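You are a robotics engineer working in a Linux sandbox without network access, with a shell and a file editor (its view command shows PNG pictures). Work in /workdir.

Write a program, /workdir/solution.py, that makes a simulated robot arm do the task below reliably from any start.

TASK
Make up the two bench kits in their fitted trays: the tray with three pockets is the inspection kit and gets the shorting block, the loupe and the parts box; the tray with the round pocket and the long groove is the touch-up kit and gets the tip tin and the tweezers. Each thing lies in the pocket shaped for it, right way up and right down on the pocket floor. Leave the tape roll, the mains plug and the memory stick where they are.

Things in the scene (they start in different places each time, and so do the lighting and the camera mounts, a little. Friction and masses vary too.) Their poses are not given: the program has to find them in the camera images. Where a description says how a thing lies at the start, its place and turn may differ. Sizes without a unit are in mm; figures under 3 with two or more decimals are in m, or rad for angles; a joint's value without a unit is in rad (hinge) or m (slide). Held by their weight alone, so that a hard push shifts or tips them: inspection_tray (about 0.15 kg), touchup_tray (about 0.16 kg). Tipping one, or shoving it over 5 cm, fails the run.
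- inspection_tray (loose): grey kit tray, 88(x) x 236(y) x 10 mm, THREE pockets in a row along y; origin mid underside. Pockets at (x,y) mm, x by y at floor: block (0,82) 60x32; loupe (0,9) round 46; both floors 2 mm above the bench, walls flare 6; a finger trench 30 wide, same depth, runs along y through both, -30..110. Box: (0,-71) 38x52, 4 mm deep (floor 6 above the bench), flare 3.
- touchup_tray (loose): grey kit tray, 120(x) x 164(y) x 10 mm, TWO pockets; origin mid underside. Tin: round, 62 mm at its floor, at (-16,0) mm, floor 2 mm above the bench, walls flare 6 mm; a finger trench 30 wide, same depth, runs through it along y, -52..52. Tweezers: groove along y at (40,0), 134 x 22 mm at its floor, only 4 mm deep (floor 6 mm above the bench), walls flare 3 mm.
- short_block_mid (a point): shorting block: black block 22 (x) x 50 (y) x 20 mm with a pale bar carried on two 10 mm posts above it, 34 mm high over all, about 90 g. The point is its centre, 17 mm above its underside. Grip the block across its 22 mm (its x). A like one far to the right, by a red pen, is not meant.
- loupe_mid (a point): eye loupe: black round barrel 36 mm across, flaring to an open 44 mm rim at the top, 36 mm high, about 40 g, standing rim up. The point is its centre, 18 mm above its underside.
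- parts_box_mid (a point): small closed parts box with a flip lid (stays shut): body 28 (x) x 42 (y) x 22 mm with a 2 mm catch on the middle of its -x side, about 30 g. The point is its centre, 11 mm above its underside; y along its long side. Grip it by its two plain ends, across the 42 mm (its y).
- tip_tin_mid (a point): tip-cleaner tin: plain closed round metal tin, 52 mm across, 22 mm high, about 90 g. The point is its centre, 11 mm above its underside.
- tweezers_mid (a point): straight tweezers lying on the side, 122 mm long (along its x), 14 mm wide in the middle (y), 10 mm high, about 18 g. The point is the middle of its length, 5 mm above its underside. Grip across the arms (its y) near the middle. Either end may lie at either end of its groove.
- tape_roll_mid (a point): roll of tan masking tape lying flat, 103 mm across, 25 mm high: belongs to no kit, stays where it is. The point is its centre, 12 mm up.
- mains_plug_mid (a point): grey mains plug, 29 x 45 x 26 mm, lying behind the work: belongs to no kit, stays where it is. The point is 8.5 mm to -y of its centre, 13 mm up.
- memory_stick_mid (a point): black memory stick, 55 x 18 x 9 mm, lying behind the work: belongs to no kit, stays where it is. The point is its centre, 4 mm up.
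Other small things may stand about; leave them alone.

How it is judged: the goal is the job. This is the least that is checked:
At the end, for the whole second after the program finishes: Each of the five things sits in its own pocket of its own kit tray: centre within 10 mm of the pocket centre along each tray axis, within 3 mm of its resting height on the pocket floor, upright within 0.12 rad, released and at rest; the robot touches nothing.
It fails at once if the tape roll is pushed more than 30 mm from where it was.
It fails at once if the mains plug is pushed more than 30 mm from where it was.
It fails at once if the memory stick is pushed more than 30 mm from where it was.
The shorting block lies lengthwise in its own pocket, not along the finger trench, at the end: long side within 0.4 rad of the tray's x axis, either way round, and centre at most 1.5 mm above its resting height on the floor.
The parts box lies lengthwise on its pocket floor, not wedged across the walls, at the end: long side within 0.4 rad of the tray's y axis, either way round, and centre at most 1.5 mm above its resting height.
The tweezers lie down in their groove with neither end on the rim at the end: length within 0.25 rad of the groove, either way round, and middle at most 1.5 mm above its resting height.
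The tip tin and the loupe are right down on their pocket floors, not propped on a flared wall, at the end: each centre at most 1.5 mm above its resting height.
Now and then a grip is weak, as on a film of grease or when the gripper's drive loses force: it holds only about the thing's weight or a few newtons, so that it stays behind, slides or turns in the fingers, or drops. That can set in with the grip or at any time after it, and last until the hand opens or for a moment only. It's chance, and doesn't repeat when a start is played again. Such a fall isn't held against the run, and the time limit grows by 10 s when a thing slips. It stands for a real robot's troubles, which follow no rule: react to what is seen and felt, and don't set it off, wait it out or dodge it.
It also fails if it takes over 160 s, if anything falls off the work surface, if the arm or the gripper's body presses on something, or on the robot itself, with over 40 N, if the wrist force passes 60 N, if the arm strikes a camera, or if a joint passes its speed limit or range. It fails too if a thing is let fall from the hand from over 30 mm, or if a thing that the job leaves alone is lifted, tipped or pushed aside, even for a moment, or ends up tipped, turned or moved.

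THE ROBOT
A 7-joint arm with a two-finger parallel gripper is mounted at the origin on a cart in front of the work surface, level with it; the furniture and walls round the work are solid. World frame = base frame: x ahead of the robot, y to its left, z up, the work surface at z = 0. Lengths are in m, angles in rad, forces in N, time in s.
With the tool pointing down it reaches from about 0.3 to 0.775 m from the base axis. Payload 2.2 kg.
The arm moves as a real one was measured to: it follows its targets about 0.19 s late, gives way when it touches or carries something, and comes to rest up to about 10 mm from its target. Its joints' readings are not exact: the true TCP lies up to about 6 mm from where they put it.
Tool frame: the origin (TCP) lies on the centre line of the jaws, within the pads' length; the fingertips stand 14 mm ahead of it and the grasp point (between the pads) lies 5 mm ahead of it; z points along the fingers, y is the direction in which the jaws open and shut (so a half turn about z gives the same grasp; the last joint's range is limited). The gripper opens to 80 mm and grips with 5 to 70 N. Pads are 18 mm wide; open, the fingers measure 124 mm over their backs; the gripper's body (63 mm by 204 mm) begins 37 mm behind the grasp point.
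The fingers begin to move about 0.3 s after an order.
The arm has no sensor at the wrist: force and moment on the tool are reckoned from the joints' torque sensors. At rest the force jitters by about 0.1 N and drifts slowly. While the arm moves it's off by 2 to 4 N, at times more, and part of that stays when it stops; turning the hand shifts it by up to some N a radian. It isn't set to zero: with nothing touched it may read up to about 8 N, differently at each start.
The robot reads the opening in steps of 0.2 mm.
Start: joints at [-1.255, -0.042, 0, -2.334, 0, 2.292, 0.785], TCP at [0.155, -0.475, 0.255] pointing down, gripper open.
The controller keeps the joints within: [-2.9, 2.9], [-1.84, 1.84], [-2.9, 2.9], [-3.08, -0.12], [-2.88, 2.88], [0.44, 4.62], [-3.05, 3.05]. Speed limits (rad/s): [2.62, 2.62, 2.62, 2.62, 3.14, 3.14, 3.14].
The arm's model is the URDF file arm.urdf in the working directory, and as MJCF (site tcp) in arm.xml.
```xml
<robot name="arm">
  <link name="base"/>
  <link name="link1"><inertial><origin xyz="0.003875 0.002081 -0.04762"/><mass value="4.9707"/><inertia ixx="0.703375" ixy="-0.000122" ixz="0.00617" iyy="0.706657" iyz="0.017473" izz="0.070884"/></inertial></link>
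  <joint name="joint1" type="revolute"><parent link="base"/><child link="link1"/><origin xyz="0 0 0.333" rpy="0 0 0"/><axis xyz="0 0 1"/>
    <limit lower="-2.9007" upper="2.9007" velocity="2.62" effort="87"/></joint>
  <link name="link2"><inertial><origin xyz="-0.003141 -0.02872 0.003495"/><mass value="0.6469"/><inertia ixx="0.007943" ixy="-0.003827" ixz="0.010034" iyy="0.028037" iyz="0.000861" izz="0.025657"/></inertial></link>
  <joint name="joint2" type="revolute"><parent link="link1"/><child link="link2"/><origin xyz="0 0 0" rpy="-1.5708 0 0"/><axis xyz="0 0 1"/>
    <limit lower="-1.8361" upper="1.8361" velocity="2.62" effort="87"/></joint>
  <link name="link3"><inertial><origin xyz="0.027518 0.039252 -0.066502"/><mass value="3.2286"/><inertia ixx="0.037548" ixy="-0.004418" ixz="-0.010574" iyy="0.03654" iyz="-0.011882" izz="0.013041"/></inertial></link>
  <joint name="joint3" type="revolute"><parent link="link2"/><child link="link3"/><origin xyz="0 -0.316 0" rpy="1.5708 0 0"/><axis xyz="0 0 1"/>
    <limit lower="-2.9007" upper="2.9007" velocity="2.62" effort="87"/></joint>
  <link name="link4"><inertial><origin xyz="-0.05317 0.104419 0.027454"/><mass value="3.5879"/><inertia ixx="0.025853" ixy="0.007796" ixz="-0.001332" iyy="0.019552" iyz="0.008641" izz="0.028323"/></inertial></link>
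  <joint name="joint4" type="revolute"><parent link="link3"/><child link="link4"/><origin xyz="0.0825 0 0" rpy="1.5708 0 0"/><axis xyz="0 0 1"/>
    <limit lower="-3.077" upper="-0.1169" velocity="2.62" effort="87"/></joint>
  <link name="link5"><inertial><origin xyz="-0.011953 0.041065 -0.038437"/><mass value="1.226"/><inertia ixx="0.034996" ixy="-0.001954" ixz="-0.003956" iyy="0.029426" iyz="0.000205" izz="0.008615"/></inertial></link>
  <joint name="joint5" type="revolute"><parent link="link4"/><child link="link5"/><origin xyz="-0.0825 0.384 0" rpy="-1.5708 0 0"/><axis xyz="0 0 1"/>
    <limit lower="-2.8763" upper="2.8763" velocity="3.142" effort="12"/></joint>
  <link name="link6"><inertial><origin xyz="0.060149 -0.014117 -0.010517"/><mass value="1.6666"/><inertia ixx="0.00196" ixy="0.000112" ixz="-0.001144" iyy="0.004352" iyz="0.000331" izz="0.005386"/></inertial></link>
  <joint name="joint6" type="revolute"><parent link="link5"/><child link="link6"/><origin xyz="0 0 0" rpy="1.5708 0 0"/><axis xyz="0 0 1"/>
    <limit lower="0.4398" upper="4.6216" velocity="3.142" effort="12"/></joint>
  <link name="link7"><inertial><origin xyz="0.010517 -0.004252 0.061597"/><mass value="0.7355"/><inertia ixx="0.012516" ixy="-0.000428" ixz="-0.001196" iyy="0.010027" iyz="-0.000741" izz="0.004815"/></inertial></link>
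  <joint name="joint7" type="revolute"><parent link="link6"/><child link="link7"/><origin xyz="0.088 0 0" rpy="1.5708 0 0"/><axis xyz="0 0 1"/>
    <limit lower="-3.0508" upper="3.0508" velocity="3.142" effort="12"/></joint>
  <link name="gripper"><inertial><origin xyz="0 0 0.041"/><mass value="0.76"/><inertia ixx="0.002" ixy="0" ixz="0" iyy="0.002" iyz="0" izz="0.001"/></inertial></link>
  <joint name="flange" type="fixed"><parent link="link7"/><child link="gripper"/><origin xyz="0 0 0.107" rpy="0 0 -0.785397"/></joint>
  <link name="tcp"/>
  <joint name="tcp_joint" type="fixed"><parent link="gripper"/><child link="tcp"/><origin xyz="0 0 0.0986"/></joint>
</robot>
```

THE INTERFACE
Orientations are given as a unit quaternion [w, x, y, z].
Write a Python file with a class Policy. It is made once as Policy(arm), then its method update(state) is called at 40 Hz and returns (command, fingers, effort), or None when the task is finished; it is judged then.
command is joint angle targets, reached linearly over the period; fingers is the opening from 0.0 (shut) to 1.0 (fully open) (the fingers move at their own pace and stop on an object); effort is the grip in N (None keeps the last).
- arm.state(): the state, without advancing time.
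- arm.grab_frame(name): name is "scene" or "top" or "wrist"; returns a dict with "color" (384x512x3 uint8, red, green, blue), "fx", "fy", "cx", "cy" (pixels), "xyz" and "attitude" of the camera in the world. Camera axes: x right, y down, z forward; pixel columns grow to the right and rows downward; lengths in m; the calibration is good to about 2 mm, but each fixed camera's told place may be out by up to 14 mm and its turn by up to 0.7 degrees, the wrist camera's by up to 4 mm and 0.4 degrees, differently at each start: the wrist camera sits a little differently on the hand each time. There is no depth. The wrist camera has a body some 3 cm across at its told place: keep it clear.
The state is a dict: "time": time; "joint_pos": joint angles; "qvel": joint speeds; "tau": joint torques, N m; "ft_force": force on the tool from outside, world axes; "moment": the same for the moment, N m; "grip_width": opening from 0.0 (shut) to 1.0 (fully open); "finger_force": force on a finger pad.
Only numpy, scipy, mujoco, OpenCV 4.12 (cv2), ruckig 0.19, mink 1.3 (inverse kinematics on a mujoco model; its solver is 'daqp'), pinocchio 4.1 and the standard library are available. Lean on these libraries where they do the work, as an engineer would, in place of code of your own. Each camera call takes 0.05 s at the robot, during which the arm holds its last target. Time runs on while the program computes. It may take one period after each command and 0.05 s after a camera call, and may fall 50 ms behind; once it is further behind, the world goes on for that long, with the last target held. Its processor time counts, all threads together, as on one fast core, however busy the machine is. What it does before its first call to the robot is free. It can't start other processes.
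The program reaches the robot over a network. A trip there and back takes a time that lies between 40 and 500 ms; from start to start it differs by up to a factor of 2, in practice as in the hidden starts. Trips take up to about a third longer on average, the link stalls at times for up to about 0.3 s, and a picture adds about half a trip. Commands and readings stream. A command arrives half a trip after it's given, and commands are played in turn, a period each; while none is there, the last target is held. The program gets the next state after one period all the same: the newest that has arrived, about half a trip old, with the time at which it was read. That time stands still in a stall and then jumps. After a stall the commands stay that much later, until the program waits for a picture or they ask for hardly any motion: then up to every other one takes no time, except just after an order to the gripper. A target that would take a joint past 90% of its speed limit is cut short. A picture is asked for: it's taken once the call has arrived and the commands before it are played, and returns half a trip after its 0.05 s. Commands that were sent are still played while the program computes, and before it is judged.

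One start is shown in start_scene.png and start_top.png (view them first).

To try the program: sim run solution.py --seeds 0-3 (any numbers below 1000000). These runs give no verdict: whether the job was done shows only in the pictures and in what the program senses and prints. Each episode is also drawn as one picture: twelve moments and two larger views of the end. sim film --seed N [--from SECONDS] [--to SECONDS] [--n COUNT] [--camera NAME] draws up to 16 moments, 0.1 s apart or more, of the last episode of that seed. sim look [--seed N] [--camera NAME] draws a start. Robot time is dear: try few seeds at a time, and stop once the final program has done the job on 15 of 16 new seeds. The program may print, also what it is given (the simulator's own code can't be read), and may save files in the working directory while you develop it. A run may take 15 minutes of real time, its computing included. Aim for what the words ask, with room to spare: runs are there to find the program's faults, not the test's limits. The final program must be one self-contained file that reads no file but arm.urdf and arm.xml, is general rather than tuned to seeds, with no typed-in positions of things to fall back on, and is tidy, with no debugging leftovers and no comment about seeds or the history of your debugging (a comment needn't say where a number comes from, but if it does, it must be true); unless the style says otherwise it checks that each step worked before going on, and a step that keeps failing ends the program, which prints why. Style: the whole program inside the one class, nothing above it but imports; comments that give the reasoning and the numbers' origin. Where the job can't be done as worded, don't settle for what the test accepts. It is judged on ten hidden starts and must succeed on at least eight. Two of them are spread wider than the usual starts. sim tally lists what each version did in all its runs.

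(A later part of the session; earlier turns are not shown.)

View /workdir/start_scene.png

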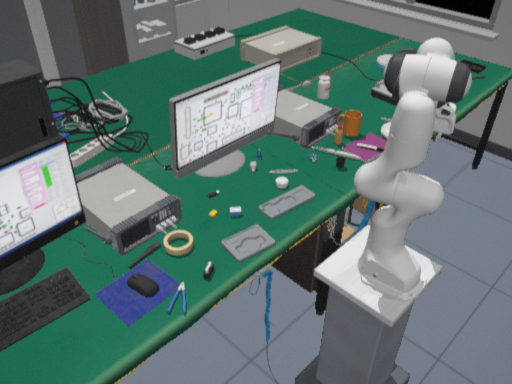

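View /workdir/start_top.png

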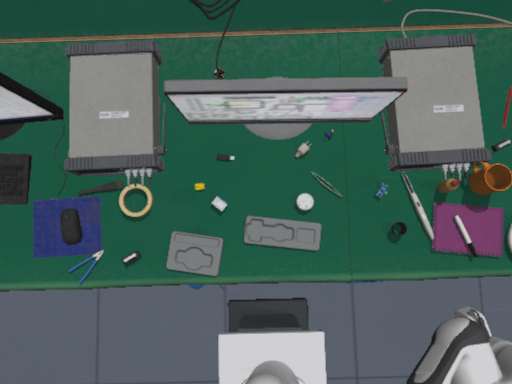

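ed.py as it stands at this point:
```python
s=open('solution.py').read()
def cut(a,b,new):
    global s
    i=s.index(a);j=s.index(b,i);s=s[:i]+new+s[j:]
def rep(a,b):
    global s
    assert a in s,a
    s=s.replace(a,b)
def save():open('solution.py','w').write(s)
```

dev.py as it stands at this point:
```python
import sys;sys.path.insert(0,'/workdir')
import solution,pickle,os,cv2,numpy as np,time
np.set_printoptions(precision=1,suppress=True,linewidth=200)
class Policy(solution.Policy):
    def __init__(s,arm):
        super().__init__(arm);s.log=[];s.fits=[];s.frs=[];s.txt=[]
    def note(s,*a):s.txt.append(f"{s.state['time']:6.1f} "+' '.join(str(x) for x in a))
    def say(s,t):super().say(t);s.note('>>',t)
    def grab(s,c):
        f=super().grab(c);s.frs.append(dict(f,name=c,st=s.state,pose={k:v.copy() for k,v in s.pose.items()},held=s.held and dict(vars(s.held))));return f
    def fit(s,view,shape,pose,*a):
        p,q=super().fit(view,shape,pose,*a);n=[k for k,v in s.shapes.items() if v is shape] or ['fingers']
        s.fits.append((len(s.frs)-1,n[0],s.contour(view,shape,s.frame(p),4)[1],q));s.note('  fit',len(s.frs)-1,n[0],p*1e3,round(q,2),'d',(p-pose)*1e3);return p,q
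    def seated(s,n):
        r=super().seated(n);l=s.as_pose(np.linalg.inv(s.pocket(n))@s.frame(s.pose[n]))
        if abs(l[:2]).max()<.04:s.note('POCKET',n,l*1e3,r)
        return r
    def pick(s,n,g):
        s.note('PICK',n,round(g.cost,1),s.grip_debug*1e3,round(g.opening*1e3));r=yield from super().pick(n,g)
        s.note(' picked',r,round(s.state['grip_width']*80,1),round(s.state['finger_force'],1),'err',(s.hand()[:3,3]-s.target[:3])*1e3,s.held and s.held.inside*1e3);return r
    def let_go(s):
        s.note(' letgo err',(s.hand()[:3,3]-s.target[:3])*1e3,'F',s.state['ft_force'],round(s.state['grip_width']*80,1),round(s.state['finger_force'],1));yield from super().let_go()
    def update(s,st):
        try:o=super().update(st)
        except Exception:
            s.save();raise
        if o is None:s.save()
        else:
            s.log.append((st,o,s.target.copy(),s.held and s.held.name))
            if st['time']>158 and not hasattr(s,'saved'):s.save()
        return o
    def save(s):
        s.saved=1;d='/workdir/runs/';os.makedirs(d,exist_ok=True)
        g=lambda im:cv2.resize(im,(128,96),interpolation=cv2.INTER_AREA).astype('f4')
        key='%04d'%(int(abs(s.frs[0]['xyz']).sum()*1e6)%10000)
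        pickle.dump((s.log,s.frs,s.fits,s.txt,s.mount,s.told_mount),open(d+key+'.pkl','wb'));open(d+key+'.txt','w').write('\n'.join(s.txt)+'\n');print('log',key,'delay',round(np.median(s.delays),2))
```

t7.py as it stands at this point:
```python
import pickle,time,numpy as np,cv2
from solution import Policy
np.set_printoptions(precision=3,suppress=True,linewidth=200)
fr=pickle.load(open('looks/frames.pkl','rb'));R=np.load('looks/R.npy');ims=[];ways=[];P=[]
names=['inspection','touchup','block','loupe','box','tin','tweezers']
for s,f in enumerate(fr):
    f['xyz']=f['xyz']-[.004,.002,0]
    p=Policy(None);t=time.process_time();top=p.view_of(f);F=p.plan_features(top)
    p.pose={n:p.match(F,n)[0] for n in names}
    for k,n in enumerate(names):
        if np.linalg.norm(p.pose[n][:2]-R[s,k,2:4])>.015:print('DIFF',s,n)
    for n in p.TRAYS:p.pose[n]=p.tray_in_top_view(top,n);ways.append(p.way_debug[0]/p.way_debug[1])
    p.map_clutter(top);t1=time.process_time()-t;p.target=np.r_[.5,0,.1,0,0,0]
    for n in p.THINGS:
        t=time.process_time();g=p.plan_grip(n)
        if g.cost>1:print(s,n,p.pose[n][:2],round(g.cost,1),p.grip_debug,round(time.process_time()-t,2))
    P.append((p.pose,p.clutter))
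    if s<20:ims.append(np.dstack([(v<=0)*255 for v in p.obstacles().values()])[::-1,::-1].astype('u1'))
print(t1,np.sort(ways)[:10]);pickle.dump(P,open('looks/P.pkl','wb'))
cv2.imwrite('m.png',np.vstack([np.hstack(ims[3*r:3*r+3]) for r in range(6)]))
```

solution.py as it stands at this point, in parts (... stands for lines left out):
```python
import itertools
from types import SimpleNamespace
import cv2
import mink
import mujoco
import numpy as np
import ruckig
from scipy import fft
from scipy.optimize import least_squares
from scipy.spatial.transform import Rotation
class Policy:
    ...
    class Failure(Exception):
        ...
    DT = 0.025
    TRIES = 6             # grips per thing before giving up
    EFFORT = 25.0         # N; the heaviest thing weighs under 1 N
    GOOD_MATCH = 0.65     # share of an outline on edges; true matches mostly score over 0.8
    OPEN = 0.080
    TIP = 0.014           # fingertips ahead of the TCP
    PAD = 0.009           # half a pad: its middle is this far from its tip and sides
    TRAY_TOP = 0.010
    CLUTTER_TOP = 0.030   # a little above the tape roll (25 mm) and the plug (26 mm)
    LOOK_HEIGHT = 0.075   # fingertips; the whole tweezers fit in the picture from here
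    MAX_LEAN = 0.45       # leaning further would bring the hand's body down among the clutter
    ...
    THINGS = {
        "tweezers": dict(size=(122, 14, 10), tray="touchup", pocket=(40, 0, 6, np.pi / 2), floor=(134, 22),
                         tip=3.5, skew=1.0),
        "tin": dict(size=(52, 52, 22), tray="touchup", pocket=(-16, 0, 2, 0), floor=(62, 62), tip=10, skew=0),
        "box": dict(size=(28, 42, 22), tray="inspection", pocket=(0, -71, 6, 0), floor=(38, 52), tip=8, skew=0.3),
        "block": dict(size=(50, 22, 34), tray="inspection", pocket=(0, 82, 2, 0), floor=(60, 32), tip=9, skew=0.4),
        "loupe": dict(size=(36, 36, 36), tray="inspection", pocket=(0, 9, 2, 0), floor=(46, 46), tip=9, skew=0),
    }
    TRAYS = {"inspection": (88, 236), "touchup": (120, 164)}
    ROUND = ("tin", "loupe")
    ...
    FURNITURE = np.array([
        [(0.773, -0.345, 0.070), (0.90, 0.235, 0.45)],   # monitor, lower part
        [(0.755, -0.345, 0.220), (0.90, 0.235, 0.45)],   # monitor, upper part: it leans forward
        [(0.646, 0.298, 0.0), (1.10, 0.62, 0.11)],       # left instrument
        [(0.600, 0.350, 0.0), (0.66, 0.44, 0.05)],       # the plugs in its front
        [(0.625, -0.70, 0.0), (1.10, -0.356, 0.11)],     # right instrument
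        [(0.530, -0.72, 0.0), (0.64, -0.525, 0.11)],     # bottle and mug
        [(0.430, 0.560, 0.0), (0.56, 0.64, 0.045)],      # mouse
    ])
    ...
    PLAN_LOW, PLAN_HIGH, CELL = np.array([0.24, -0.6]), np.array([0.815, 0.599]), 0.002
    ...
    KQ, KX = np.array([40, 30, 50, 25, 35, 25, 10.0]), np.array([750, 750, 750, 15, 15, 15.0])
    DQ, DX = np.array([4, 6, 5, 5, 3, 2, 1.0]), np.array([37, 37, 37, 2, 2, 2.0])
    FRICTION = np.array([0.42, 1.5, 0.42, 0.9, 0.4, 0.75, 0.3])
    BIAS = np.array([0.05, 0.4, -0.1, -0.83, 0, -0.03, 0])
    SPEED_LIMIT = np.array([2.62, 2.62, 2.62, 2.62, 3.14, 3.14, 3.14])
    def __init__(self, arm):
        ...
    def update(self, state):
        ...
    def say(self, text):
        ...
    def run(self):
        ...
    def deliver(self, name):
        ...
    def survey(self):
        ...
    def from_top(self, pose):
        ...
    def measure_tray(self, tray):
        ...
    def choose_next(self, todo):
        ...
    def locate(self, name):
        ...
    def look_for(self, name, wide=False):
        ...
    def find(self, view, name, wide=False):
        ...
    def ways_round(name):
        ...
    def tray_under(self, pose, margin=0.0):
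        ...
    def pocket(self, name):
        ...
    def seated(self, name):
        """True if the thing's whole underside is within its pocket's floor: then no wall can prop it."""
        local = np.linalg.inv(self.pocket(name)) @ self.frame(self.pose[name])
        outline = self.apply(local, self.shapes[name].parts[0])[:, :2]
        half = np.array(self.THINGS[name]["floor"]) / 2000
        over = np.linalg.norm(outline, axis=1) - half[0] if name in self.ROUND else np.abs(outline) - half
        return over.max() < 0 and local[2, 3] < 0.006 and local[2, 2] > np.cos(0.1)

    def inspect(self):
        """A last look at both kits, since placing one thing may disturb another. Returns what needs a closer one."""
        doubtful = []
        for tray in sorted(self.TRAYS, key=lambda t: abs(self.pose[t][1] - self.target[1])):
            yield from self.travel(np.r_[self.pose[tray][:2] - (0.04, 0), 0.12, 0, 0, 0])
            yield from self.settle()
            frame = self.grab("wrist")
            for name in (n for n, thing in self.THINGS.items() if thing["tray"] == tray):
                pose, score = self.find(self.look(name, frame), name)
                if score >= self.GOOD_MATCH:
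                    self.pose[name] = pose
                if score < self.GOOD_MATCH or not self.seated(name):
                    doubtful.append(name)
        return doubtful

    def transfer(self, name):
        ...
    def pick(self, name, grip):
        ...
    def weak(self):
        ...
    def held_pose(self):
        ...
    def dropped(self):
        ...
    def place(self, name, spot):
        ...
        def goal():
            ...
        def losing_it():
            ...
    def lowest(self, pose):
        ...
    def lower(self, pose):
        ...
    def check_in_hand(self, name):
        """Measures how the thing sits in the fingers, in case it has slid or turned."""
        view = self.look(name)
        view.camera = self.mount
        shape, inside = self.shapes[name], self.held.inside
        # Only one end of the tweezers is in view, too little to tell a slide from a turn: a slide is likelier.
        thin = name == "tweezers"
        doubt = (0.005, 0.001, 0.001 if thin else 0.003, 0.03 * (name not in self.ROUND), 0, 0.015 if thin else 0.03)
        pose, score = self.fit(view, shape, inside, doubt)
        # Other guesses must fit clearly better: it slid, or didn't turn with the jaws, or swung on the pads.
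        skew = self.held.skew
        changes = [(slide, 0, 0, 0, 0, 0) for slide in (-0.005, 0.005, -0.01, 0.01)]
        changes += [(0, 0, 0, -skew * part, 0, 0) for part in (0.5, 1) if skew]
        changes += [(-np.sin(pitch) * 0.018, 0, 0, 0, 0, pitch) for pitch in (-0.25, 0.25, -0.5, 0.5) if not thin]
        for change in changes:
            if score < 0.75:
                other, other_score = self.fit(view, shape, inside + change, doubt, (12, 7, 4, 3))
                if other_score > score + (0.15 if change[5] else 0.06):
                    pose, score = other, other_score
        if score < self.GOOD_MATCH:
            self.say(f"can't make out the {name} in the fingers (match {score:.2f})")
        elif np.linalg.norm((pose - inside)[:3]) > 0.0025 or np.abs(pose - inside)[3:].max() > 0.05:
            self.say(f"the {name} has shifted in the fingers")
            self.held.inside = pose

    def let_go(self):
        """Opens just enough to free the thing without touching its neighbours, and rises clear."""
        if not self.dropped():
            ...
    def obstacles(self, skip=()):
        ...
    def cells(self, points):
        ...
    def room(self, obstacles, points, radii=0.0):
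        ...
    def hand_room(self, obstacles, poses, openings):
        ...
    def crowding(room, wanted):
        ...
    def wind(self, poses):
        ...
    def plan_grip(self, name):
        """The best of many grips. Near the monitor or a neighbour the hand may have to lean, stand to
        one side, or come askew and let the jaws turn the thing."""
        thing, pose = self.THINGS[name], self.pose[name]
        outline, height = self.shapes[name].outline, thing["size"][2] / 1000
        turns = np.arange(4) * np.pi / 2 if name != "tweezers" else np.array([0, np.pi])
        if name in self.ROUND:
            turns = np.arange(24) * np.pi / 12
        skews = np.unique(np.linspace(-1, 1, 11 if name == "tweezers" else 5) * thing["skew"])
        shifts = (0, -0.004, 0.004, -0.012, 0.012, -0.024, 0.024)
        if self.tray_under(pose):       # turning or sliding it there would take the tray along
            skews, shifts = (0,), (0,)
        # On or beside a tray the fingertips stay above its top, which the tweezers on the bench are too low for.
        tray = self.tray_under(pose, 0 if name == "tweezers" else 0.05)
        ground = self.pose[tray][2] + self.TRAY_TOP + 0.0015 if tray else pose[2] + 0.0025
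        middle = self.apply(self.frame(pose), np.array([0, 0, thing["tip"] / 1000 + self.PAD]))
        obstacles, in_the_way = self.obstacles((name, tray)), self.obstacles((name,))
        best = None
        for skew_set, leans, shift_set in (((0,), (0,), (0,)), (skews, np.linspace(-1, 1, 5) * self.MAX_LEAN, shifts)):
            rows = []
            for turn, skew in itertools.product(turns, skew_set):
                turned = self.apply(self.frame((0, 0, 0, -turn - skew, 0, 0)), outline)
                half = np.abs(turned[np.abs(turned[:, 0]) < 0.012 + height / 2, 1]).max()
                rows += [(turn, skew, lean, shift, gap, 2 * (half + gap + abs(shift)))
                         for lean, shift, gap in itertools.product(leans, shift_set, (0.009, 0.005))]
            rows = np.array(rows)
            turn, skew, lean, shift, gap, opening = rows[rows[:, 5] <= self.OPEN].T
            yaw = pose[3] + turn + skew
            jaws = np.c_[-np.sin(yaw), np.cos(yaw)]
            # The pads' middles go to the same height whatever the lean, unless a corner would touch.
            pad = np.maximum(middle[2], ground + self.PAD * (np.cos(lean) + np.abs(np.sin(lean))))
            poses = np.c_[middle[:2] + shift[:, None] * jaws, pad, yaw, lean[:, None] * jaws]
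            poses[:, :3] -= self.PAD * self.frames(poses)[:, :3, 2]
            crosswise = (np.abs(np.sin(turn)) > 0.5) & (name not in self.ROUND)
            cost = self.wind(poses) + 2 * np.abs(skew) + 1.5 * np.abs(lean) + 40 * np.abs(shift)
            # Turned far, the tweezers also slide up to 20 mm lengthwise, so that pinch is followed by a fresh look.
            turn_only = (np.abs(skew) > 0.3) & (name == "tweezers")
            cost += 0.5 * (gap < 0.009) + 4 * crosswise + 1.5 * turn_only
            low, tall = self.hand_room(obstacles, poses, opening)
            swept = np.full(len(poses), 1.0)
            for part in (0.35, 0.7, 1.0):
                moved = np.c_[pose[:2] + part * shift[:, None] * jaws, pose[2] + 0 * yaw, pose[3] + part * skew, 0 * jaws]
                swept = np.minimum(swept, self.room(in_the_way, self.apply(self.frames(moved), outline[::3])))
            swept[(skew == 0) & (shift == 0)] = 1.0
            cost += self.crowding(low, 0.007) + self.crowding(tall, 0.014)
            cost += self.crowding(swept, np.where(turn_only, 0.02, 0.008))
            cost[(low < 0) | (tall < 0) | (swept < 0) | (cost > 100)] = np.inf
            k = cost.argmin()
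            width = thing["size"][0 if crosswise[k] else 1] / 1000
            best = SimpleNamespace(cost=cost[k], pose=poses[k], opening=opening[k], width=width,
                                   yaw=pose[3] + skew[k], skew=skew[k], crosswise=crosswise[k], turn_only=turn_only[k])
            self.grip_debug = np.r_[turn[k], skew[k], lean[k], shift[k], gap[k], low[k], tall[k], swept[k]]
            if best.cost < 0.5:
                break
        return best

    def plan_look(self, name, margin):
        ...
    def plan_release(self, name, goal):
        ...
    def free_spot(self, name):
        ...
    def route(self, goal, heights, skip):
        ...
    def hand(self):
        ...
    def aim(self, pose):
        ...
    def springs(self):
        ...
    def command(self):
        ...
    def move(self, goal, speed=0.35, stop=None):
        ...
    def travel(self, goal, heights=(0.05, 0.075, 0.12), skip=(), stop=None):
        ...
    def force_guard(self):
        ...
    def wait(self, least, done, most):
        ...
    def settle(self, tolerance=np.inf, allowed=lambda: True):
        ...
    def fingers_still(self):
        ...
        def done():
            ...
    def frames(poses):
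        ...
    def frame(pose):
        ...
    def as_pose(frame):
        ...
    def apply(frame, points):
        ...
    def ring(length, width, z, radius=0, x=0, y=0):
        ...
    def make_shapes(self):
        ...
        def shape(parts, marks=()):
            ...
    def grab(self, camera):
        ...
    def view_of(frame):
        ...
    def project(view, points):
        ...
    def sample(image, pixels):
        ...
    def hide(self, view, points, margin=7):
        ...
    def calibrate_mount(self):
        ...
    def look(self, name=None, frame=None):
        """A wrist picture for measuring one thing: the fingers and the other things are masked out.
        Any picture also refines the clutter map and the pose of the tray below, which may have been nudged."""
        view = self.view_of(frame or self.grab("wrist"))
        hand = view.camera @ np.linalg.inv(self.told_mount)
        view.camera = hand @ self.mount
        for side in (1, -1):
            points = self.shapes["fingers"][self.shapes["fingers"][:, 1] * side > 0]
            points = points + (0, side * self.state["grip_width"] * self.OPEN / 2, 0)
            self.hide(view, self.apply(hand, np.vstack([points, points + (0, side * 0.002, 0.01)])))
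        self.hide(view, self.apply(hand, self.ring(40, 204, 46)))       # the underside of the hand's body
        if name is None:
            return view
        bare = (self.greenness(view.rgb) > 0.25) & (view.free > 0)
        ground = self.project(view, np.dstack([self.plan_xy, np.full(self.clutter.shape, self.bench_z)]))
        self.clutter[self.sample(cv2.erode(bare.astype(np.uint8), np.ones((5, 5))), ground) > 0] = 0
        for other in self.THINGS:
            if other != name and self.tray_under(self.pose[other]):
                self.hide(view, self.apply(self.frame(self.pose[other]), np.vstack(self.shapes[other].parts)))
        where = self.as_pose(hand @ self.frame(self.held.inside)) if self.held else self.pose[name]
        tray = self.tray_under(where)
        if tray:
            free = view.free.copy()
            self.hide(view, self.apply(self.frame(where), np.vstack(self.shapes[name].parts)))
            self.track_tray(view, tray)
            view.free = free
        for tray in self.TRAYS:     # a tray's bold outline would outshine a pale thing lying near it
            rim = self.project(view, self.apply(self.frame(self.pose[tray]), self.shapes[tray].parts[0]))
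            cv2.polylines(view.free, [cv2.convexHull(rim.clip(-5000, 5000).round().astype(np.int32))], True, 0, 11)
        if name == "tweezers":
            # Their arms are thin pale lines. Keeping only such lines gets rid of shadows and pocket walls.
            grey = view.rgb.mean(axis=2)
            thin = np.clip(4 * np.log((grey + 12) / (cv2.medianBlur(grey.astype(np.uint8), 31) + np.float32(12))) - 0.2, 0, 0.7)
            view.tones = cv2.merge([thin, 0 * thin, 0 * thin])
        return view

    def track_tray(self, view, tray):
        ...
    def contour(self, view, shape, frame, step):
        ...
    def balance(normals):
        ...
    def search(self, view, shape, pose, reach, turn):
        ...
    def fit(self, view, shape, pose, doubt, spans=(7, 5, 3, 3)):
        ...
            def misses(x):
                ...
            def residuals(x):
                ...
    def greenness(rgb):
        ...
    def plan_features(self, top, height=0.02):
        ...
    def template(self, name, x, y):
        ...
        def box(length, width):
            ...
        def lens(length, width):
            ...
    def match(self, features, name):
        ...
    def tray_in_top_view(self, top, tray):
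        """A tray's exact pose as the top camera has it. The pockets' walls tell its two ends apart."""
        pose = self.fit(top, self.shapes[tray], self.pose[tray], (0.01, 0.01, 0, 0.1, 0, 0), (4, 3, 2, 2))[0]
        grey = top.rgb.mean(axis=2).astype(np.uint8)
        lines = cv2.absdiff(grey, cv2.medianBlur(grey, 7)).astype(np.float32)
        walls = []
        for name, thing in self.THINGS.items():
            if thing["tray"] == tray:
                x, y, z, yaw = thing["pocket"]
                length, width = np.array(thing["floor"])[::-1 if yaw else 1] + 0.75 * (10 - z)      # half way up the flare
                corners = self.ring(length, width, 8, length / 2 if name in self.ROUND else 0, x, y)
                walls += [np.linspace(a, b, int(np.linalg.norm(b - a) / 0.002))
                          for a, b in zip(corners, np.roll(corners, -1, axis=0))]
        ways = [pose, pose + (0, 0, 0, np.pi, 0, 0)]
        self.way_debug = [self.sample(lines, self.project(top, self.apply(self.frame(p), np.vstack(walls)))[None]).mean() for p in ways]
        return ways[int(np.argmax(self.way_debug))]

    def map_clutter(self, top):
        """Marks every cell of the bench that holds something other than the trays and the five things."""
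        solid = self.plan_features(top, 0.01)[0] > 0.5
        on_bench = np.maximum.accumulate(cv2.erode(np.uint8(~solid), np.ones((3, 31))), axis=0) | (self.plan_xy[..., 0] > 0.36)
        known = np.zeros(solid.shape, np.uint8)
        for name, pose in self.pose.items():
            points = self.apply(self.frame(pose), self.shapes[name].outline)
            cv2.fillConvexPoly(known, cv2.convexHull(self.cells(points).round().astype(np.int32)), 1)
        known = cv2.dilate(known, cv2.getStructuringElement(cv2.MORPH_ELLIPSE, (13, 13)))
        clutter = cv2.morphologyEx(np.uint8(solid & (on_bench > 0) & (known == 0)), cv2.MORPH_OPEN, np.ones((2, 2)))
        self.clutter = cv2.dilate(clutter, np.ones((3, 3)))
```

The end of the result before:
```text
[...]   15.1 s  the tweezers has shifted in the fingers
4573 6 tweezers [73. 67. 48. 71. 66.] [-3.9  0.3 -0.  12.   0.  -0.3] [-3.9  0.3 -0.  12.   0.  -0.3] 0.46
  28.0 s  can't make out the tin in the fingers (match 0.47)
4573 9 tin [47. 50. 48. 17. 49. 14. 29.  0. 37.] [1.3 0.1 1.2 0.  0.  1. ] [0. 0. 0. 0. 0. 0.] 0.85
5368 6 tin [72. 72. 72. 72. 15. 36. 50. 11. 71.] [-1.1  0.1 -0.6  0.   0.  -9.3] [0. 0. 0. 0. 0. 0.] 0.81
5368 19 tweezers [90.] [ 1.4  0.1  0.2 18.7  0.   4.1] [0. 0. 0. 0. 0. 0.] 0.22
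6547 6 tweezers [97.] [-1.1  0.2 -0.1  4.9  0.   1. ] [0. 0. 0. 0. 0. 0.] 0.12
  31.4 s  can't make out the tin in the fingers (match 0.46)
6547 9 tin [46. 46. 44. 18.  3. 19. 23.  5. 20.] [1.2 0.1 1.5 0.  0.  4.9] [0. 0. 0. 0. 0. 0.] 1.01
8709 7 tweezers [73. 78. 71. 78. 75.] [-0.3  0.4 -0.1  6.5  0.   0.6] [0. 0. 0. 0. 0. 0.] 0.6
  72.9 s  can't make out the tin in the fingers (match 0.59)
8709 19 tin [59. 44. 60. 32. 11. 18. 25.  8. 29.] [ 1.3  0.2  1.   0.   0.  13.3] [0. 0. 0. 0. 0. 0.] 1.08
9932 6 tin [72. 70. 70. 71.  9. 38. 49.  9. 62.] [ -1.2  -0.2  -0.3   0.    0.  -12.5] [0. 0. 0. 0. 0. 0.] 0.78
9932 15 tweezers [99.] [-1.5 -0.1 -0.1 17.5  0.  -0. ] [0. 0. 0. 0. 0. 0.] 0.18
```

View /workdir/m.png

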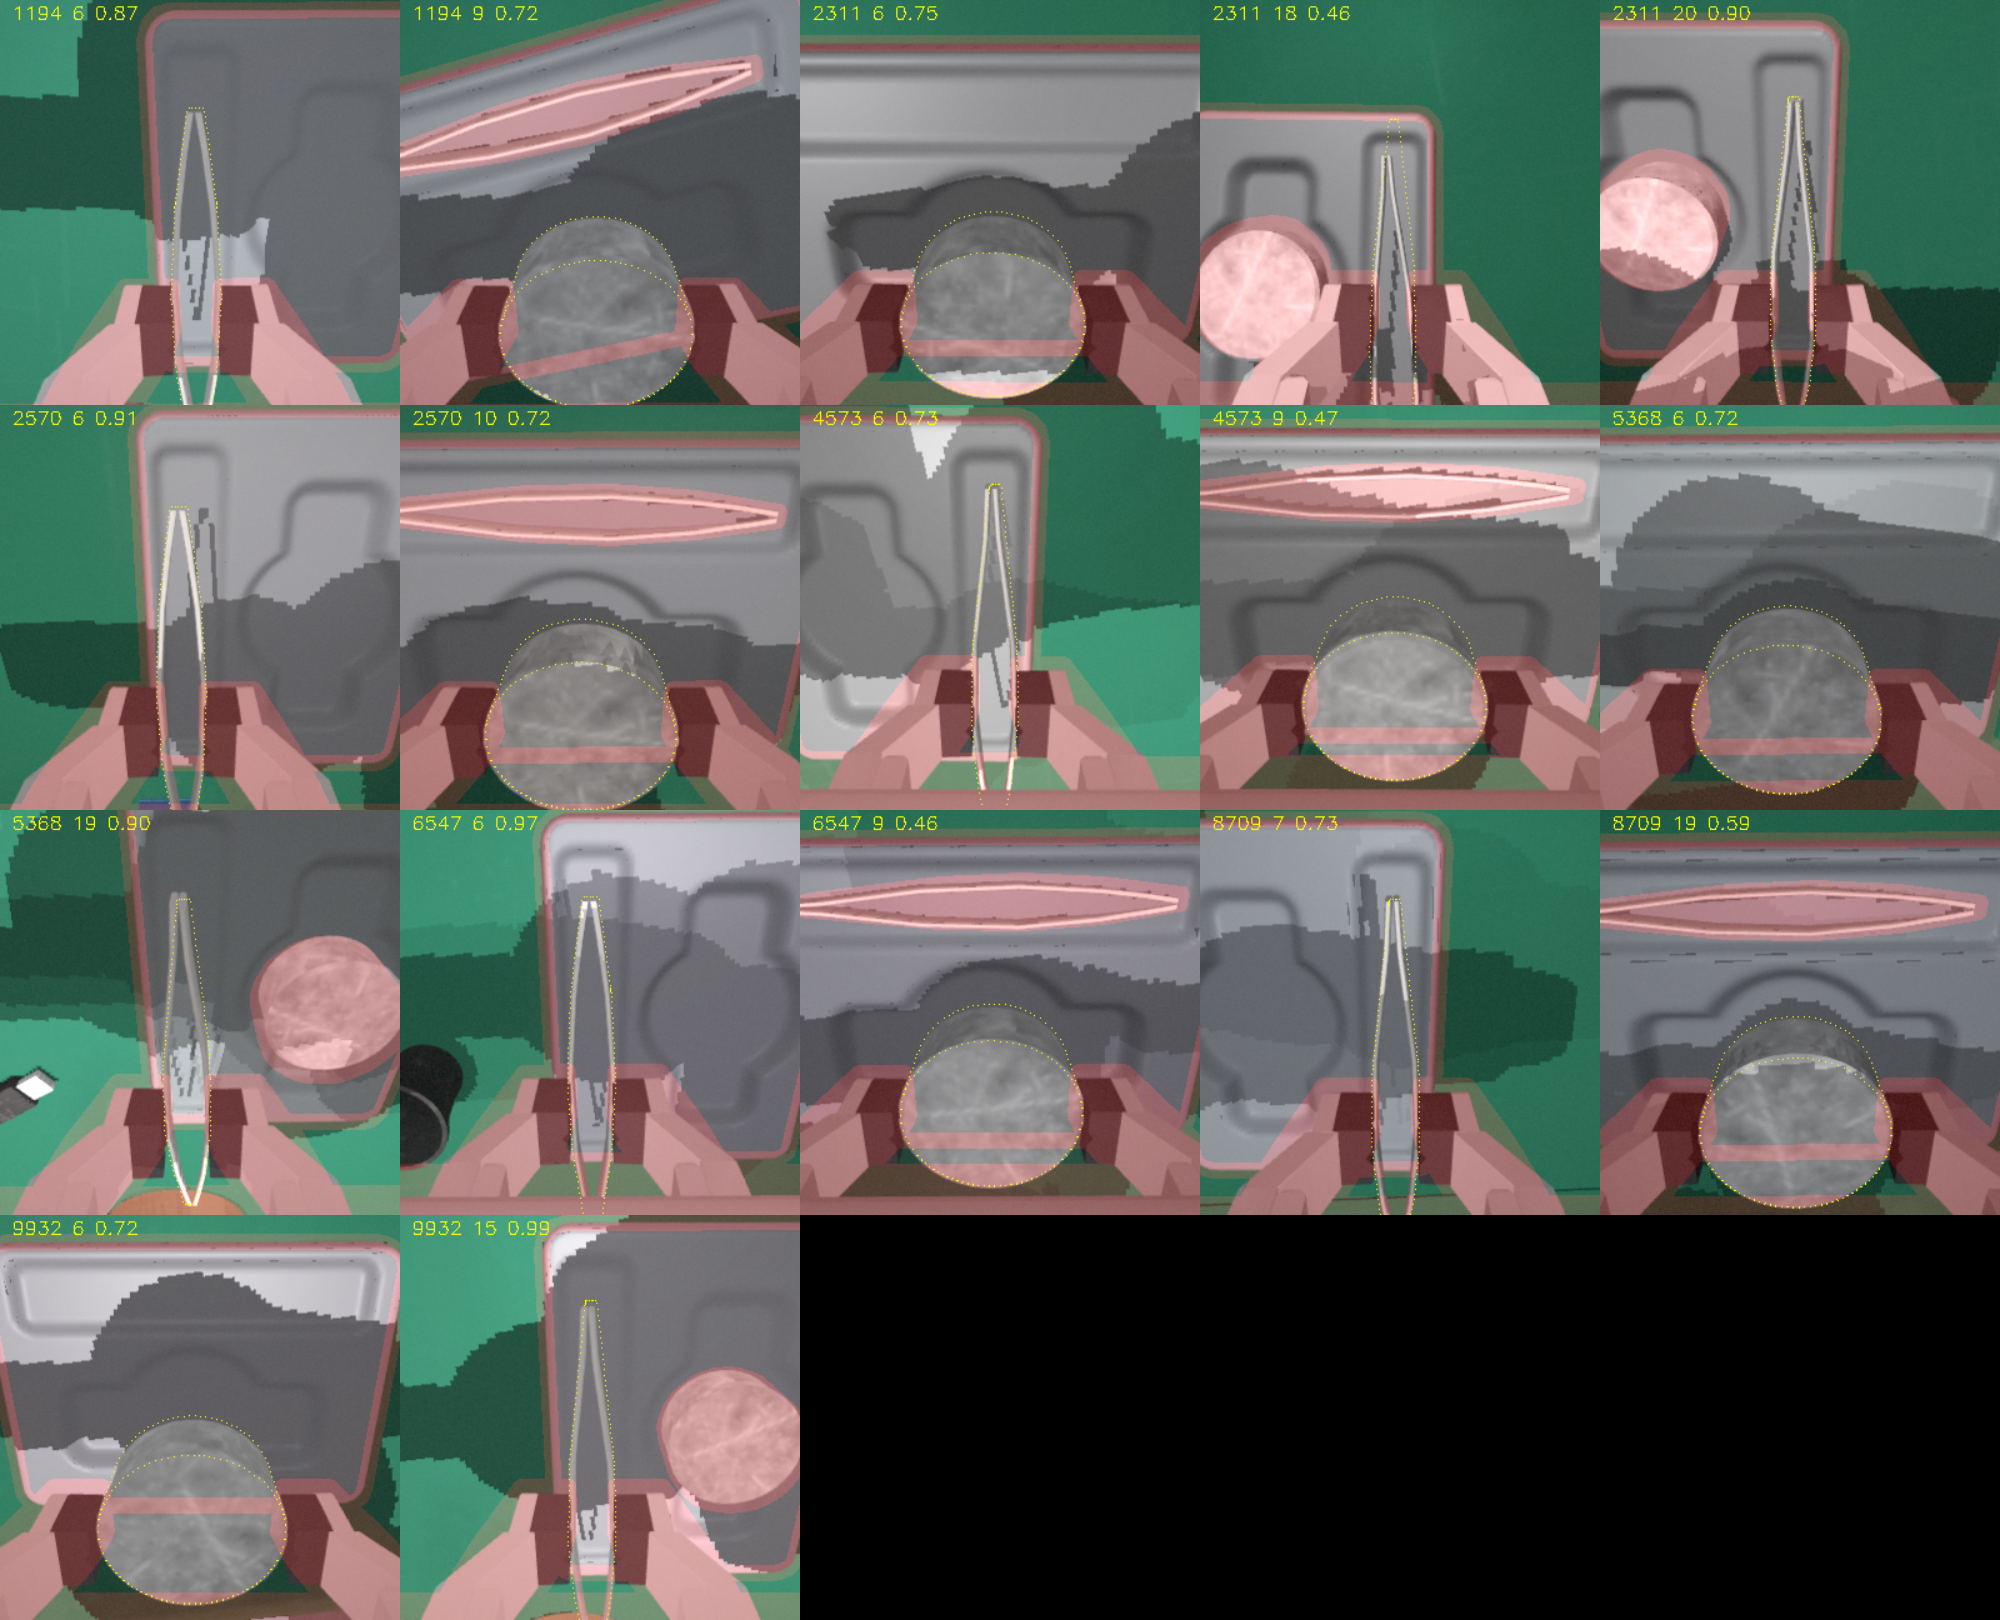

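```bash
cd /workdir && python - <<'E'
from ed import *
rep("self.ring(40, 204, 46)","self.ring(30, 204, 46)")
cut("        for change in changes:\n","    def let_go",'''        for change in changes:
            if score < 0.7:
                other, other_score = self.fit(view, shape, inside + change, doubt, (12, 7, 4, 3))
                if other_score > (max(score + 0.15, 0.8) if change[5] else score + 0.1):
                    pose, score = other, other_score
        # The tweezers' end is faint and may read 4 mm short; their groove forgives 6 mm.
        slid = np.linalg.norm((pose - inside)[:3]) > (0.0055 if thin else 0.0025)
        if score < self.GOOD_MATCH:
            self.say(f"can't make out the {name} in the fingers (match {score:.2f}): taking it to be as gripped")
        elif slid or np.abs(pose - inside)[3:].max() > 0.05:
            self.say(f"the {name} has shifted in the fingers")
            self.held.inside = pose

''')
cut('''        outline = self.apply(local, self.shapes[name].parts[0])[:, :2]''','''    def inspect''','''        floor, size = (np.array(self.THINGS[name][key][:2]) / 2000 for key in ("floor", "size"))
        if name in self.ROUND:
            over = np.linalg.norm(local[:2, 3]) + size[0] - floor[0]
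        else:
            over = (np.abs(self.apply(local, self.shapes[name].parts[0])[:, :2]) - floor).max()
        # One that slid down a wall rests right against it, so 0.5 mm is allowed for the measurement.
        return over < 0.0005 and local[2, 3] < 0.006 and local[2, 2] > np.cos(0.1)

''')
rep('''        if self.tray_under(pose):       # turning or sliding it there would take the tray along
            skews, shifts = (0,), (0,)
''','''        gaps, squeeze = (0.009, 0.005), 0
        if self.tray_under(pose):
            # Turning or sliding it there would take the tray along. Between the tin and the tweezers a finger
            # only just fits, but brushing a thing in its pocket does no harm.
            skews, shifts, gaps, squeeze = (0,), (0,), (0.009, 0.005, 0.003), 0.003
''')
rep("itertools.product(leans, shift_set, (0.009, 0.005))","itertools.product(leans, shift_set, gaps)")
rep("cost += 0.5 * (gap < 0.009) + 4","cost += 125 * (0.009 - gap) + 4")
rep("cost[(low < 0) | (tall < 0)","cost[(low < -squeeze) | (tall < 0)")
rep('''            self.grip_debug = np.r_[turn[k], skew[k], lean[k], shift[k], gap[k], low[k], tall[k], swept[k]]
''','')
cut("        self.way_debug = [","\n    def map_clutter",'''        return max(ways, key=lambda p: self.sample(
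            lines, self.project(top, self.apply(self.frame(p), np.vstack(walls)))[None]).mean())
''')
save()
d=open('dev.py').read().replace("s.grip_debug*1e3,","g.pose*1e3,'skew',round(g.skew,2),'cross',g.crosswise,");open('dev.py','w').write(d)
d=open('t7.py').read().replace(";ways.append(p.way_debug[0]/p.way_debug[1])","").replace("p.grip_debug","g.pose[3:],g.skew,g.crosswise");open('t7.py','w').write(d)
E
python inh.py 'old/*.pkl' tweezers,tin,box,block,loupe
python - <<'E'
import sys;sys.path.insert(0,'/workdir')
import pickle,numpy as np
from solution import Policy
log,frs,*_=pickle.load(open('/workdir/old/8709.pkl','rb'))
import os;os.chdir('/workdir')
p=Policy(None);p.pose=frs[-1]['pose'];p.clutter=np.zeros(p.plan_xy.shape[:2],'u1');p.bench_z=.002;p.target=log[-1][2]
for n in p.THINGS:print(n,p.plan_grip(n))
E
```

```text
1194 6 tweezers [87.] [-1.  -0.2 -0.2  9.1  0.   1. ] [0. 0. 0. 0. 0. 0.] 0.17
1194 9 tin [72.] [-0.3  0.2  0.2  0.   0.  -5.9] [0. 0. 0. 0. 0. 0.] 0.2
1194 12 box [79.] [-0.4 -0.1 -0.  -9.   0.   4.4] [0. 0. 0. 0. 0. 0.] 0.32
1194 15 block [90.] [ 0.6 -0.3  1.3  2.   0.  14.6] [0. 0. 0. 0. 0. 0.] 0.24
1194 18 loupe [100.] [ 0.9  0.   0.4  0.   0.  -0.6] [0. 0. 0. 0. 0. 0.] 0.17
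2311 6 tin [80.] [-1.6  0.  -0.7  0.   0.  30.1] [0. 0. 0. 0. 0. 0.] 0.33
2311 9 box [88.] [-0.4  0.1 -0.5  6.1  0.  -6.5] [0. 0. 0. 0. 0. 0.] 0.22
2311 12 block [83.] [ -1.8   0.2  -1.4   5.    0.  -11.9] [0. 0. 0. 0. 0. 0.] 0.17
2311 15 loupe [100.] [-0.3  0.2  0.6  0.   0.  -1.4] [0. 0. 0. 0. 0. 0.] 0.12
  68.6 s  the tweezers has shifted in the fingers
2311 18 tweezers [62. 63. 50. 74.] [-2.9 -0.3  0.   0.7  0.   0.1] [-20.1  -0.1   0.1  25.3   0.   -0.6] 0.89
2311 20 tweezers [87.] [-1.5  0.2 -0.2 -4.6  0.  -0.9] [0. 0. 0. 0. 0. 0.] 0.23
2570 6 tweezers [92.] [-1.1 -0.1 -0.3  2.6  0.   0.1] [0. 0. 0. 0. 0. 0.] 0.2
2570 10 tin [75.] [-1.2  0.1  0.3  0.   0.  -7.7] [0. 0. 0. 0. 0. 0.] 0.26
2570 13 box [72.] [-0.3 -0.  -0.7  1.3  0.  20.7] [0. 0. 0. 0. 0. 0.] 0.31
2570 16 loupe [100.] [-0.3  0.2  0.4  0.   0.  -1.5] [0. 0. 0. 0. 0. 0.] 0.19
2570 20 block [96.] [-1.   0.1  1.   2.3  0.  12.6] [0. 0. 0. 0. 0. 0.] 0.19
4573 6 tweezers [74.] [-3.8  0.3 -0.1 12.6  0.  -0.4] [0. 0. 0. 0. 0. 0.] 0.23
  28.0 s  can't make out the tin in the fingers (match 0.61): taking it to be as gripped
4573 9 tin [61. 62. 60. 18. 61. 21. 27.  0. 14.] [ 1.2 -0.   1.2  0.   0.   3.6] [0. 0. 0. 0. 0. 0.] 1.12
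4573 12 box [89.] [-0.2 -0.  -0.2 -3.5  0.  -6.2] [0. 0. 0. 0. 0. 0.] 0.18
4573 15 block [97.] [-1.9  0.2  0.  -2.4  0.  16.3] [0. 0. 0. 0. 0. 0.] 0.17
4573 18 loupe [88.] [-1.3  0.1  0.5  0.   0.  -2.1] [0. 0. 0. 0. 0. 0.] 0.12
5368 6 tin [80.] [ -1.1   0.1  -0.6   0.    0.  -14.2] [0. 0. 0. 0. 0. 0.] 0.12
5368 9 box [89.] [ 0.2 -0.   0.1 -5.8  0.  -1.2] [0. 0. 0. 0. 0. 0.] 0.18
5368 12 block [71.] [ -1.8  -0.   -1.1  -2.6   0.  -14.7] [0. 0. 0. 0. 0. 0.] 0.17
5368 15 loupe [100.] [ 0.1 -0.2  0.3  0.   0.   0.8] [0. 0. 0. 0. 0. 0.] 0.14
5368 19 tweezers [82.] [-0.8 -0.  -0.1 15.9  0.   1.5] [0. 0. 0. 0. 0. 0.] 0.2
6547 6 tweezers [96.] [-1.1  0.2 -0.1  4.6  0.   0.7] [0. 0. 0. 0. 0. 0.] 0.27
  31.4 s  can't make out the tin in the fingers (match 0.59): taking it to be as gripped
6547 9 tin [59. 59. 59. 20.  3. 20. 22.  5. 15.] [1.  0.2 1.4 0.  0.  6.8] [0. 0. 0. 0. 0. 0.] 1.06
6547 12 box [92.] [ 1.6  0.   1.8 -2.2  0.  -3.3] [0. 0. 0. 0. 0. 0.] 0.18
  64.0 s  the block has shifted in the fingers
6547 15 block [93.] [-1.6  0.2 -2.   5.1  0.  24.3] [-1.6  0.2 -2.   5.1  0.  24.3] 0.19
6547 18 loupe [100.] [ 0.7  0.2  0.5  0.   0.  -0.6] [0. 0. 0. 0. 0. 0.] 0.11
8709 7 tweezers [72.] [-0.3  0.4 -0.1  6.2  0.   0.3] [0. 0. 0. 0. 0. 0.] 0.3
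8709 10 box [80.] [-0.3 -0.  -0.4 -6.   0.  22.7] [0. 0. 0. 0. 0. 0.] 0.19
  41.4 s  the block has shifted in the fingers
8709 13 block [86.] [-2.6  0.2 -3.1  4.5  0.   9.9] [-2.6  0.2 -3.1  4.5  0.   9.9] 0.19
8709 16 loupe [100.] [ 0.4  0.2  0.4  0.   0.  -0.3] [0. 0. 0. 0. 0. 0.] 0.1
8709 19 tin [65. 57. 66. 33. 11. 10. 28.  8. 26.] [ 1.   0.2  0.8  0.   0.  17.9] [0. 0. 0. 0. 0. 0.] 1.66
9932 6 tin [79.] [ -1.1  -0.2  -0.3   0.    0.  -18.9] [0. 0. 0. 0. 0. 0.] 0.24
9932 9 block [85.] [ -1.9  -0.1  -1.   -3.4   0.  -15.4] [0. 0. 0. 0. 0. 0.] 0.15
9932 12 loupe [100.] [-0.3 -0.3  0.2  0.   0.  -2. ] [0. 0. 0. 0. 0. 0.] 0.15
9932 15 tweezers [99.] [-1.5 -0.1 -0.3 17.   0.  -1.4] [0. 0. 0. 0. 0. 0.] 0.23
  74.2 s  the box has shifted in the fingers
9932 18 box [17. 28. 24. 12. 27. 38. 81.] [ 1.8  0.1  2.1 -3.9  0.  -0.2] [ -1.1  -0.2   0.1 279.7   0.  -24.8] 1.48
9932 20 box [79.] [-0.8 -0.  -0.6 -5.5  0.   2. ] [0. 0. 0. 0. 0. 0.] 0.22
tweezers namespace(cost=np.float64(10.33684058523771), pose=array([ 0.48043972, -0.14027593,  0.01732688,  1.53472847, -0.44970733,
        0.01622702]), opening=np.float64(0.020000000432133676), width=0.014, yaw=np.float64(-1.6068641870524207), skew=np.float64(0.0), crosswise=np.False_, turn_only=np.False_)
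tin namespace(cost=np.float64(0.0035266015267331596), pose=array([ 0.42753566, -0.14003667,  0.01586496, -0.04408252,  0.        ,
        0.        ]), opening=np.float64(0.07000000107288361), width=0.052, yaw=np.float64(-0.044082519084164294), skew=np.float64(0.0), crosswise=np.False_, turn_only=np.False_)
box namespace(cost=np.float64(0.3219629107695288), pose=array([ 0.47165891,  0.06526834,  0.0149119 , -0.03856707,  0.        ,
        0.        ]), opening=np.float64(0.05999999943375588), width=0.042, yaw=np.float64(6.244618239040892), skew=np.float64(0.0), crosswise=np.False_, turn_only=np.False_)
block namespace(cost=np.float64(0.002036541740778919), pose=array([ 0.47614356,  0.21880127,  0.01377343, -0.02545677,  0.        ,
        0.        ]), opening=np.float64(0.03999999988079071), width=0.022, yaw=np.float64(-0.025456771759736534), skew=np.float64(0.0), crosswise=np.False_, turn_only=np.False_)
loupe namespace(cost=np.float64(0.039760185515843725), pose=array([ 0.47394433,  0.14370791,  0.01377343,  0.49700232, -0.        ,
        0.        ]), opening=np.float64(0.061406863935021316), width=0.036, yaw=np.float64(3.1149961969395408), skew=np.float64(0.0), crosswise=np.False_, turn_only=np.False_)
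```

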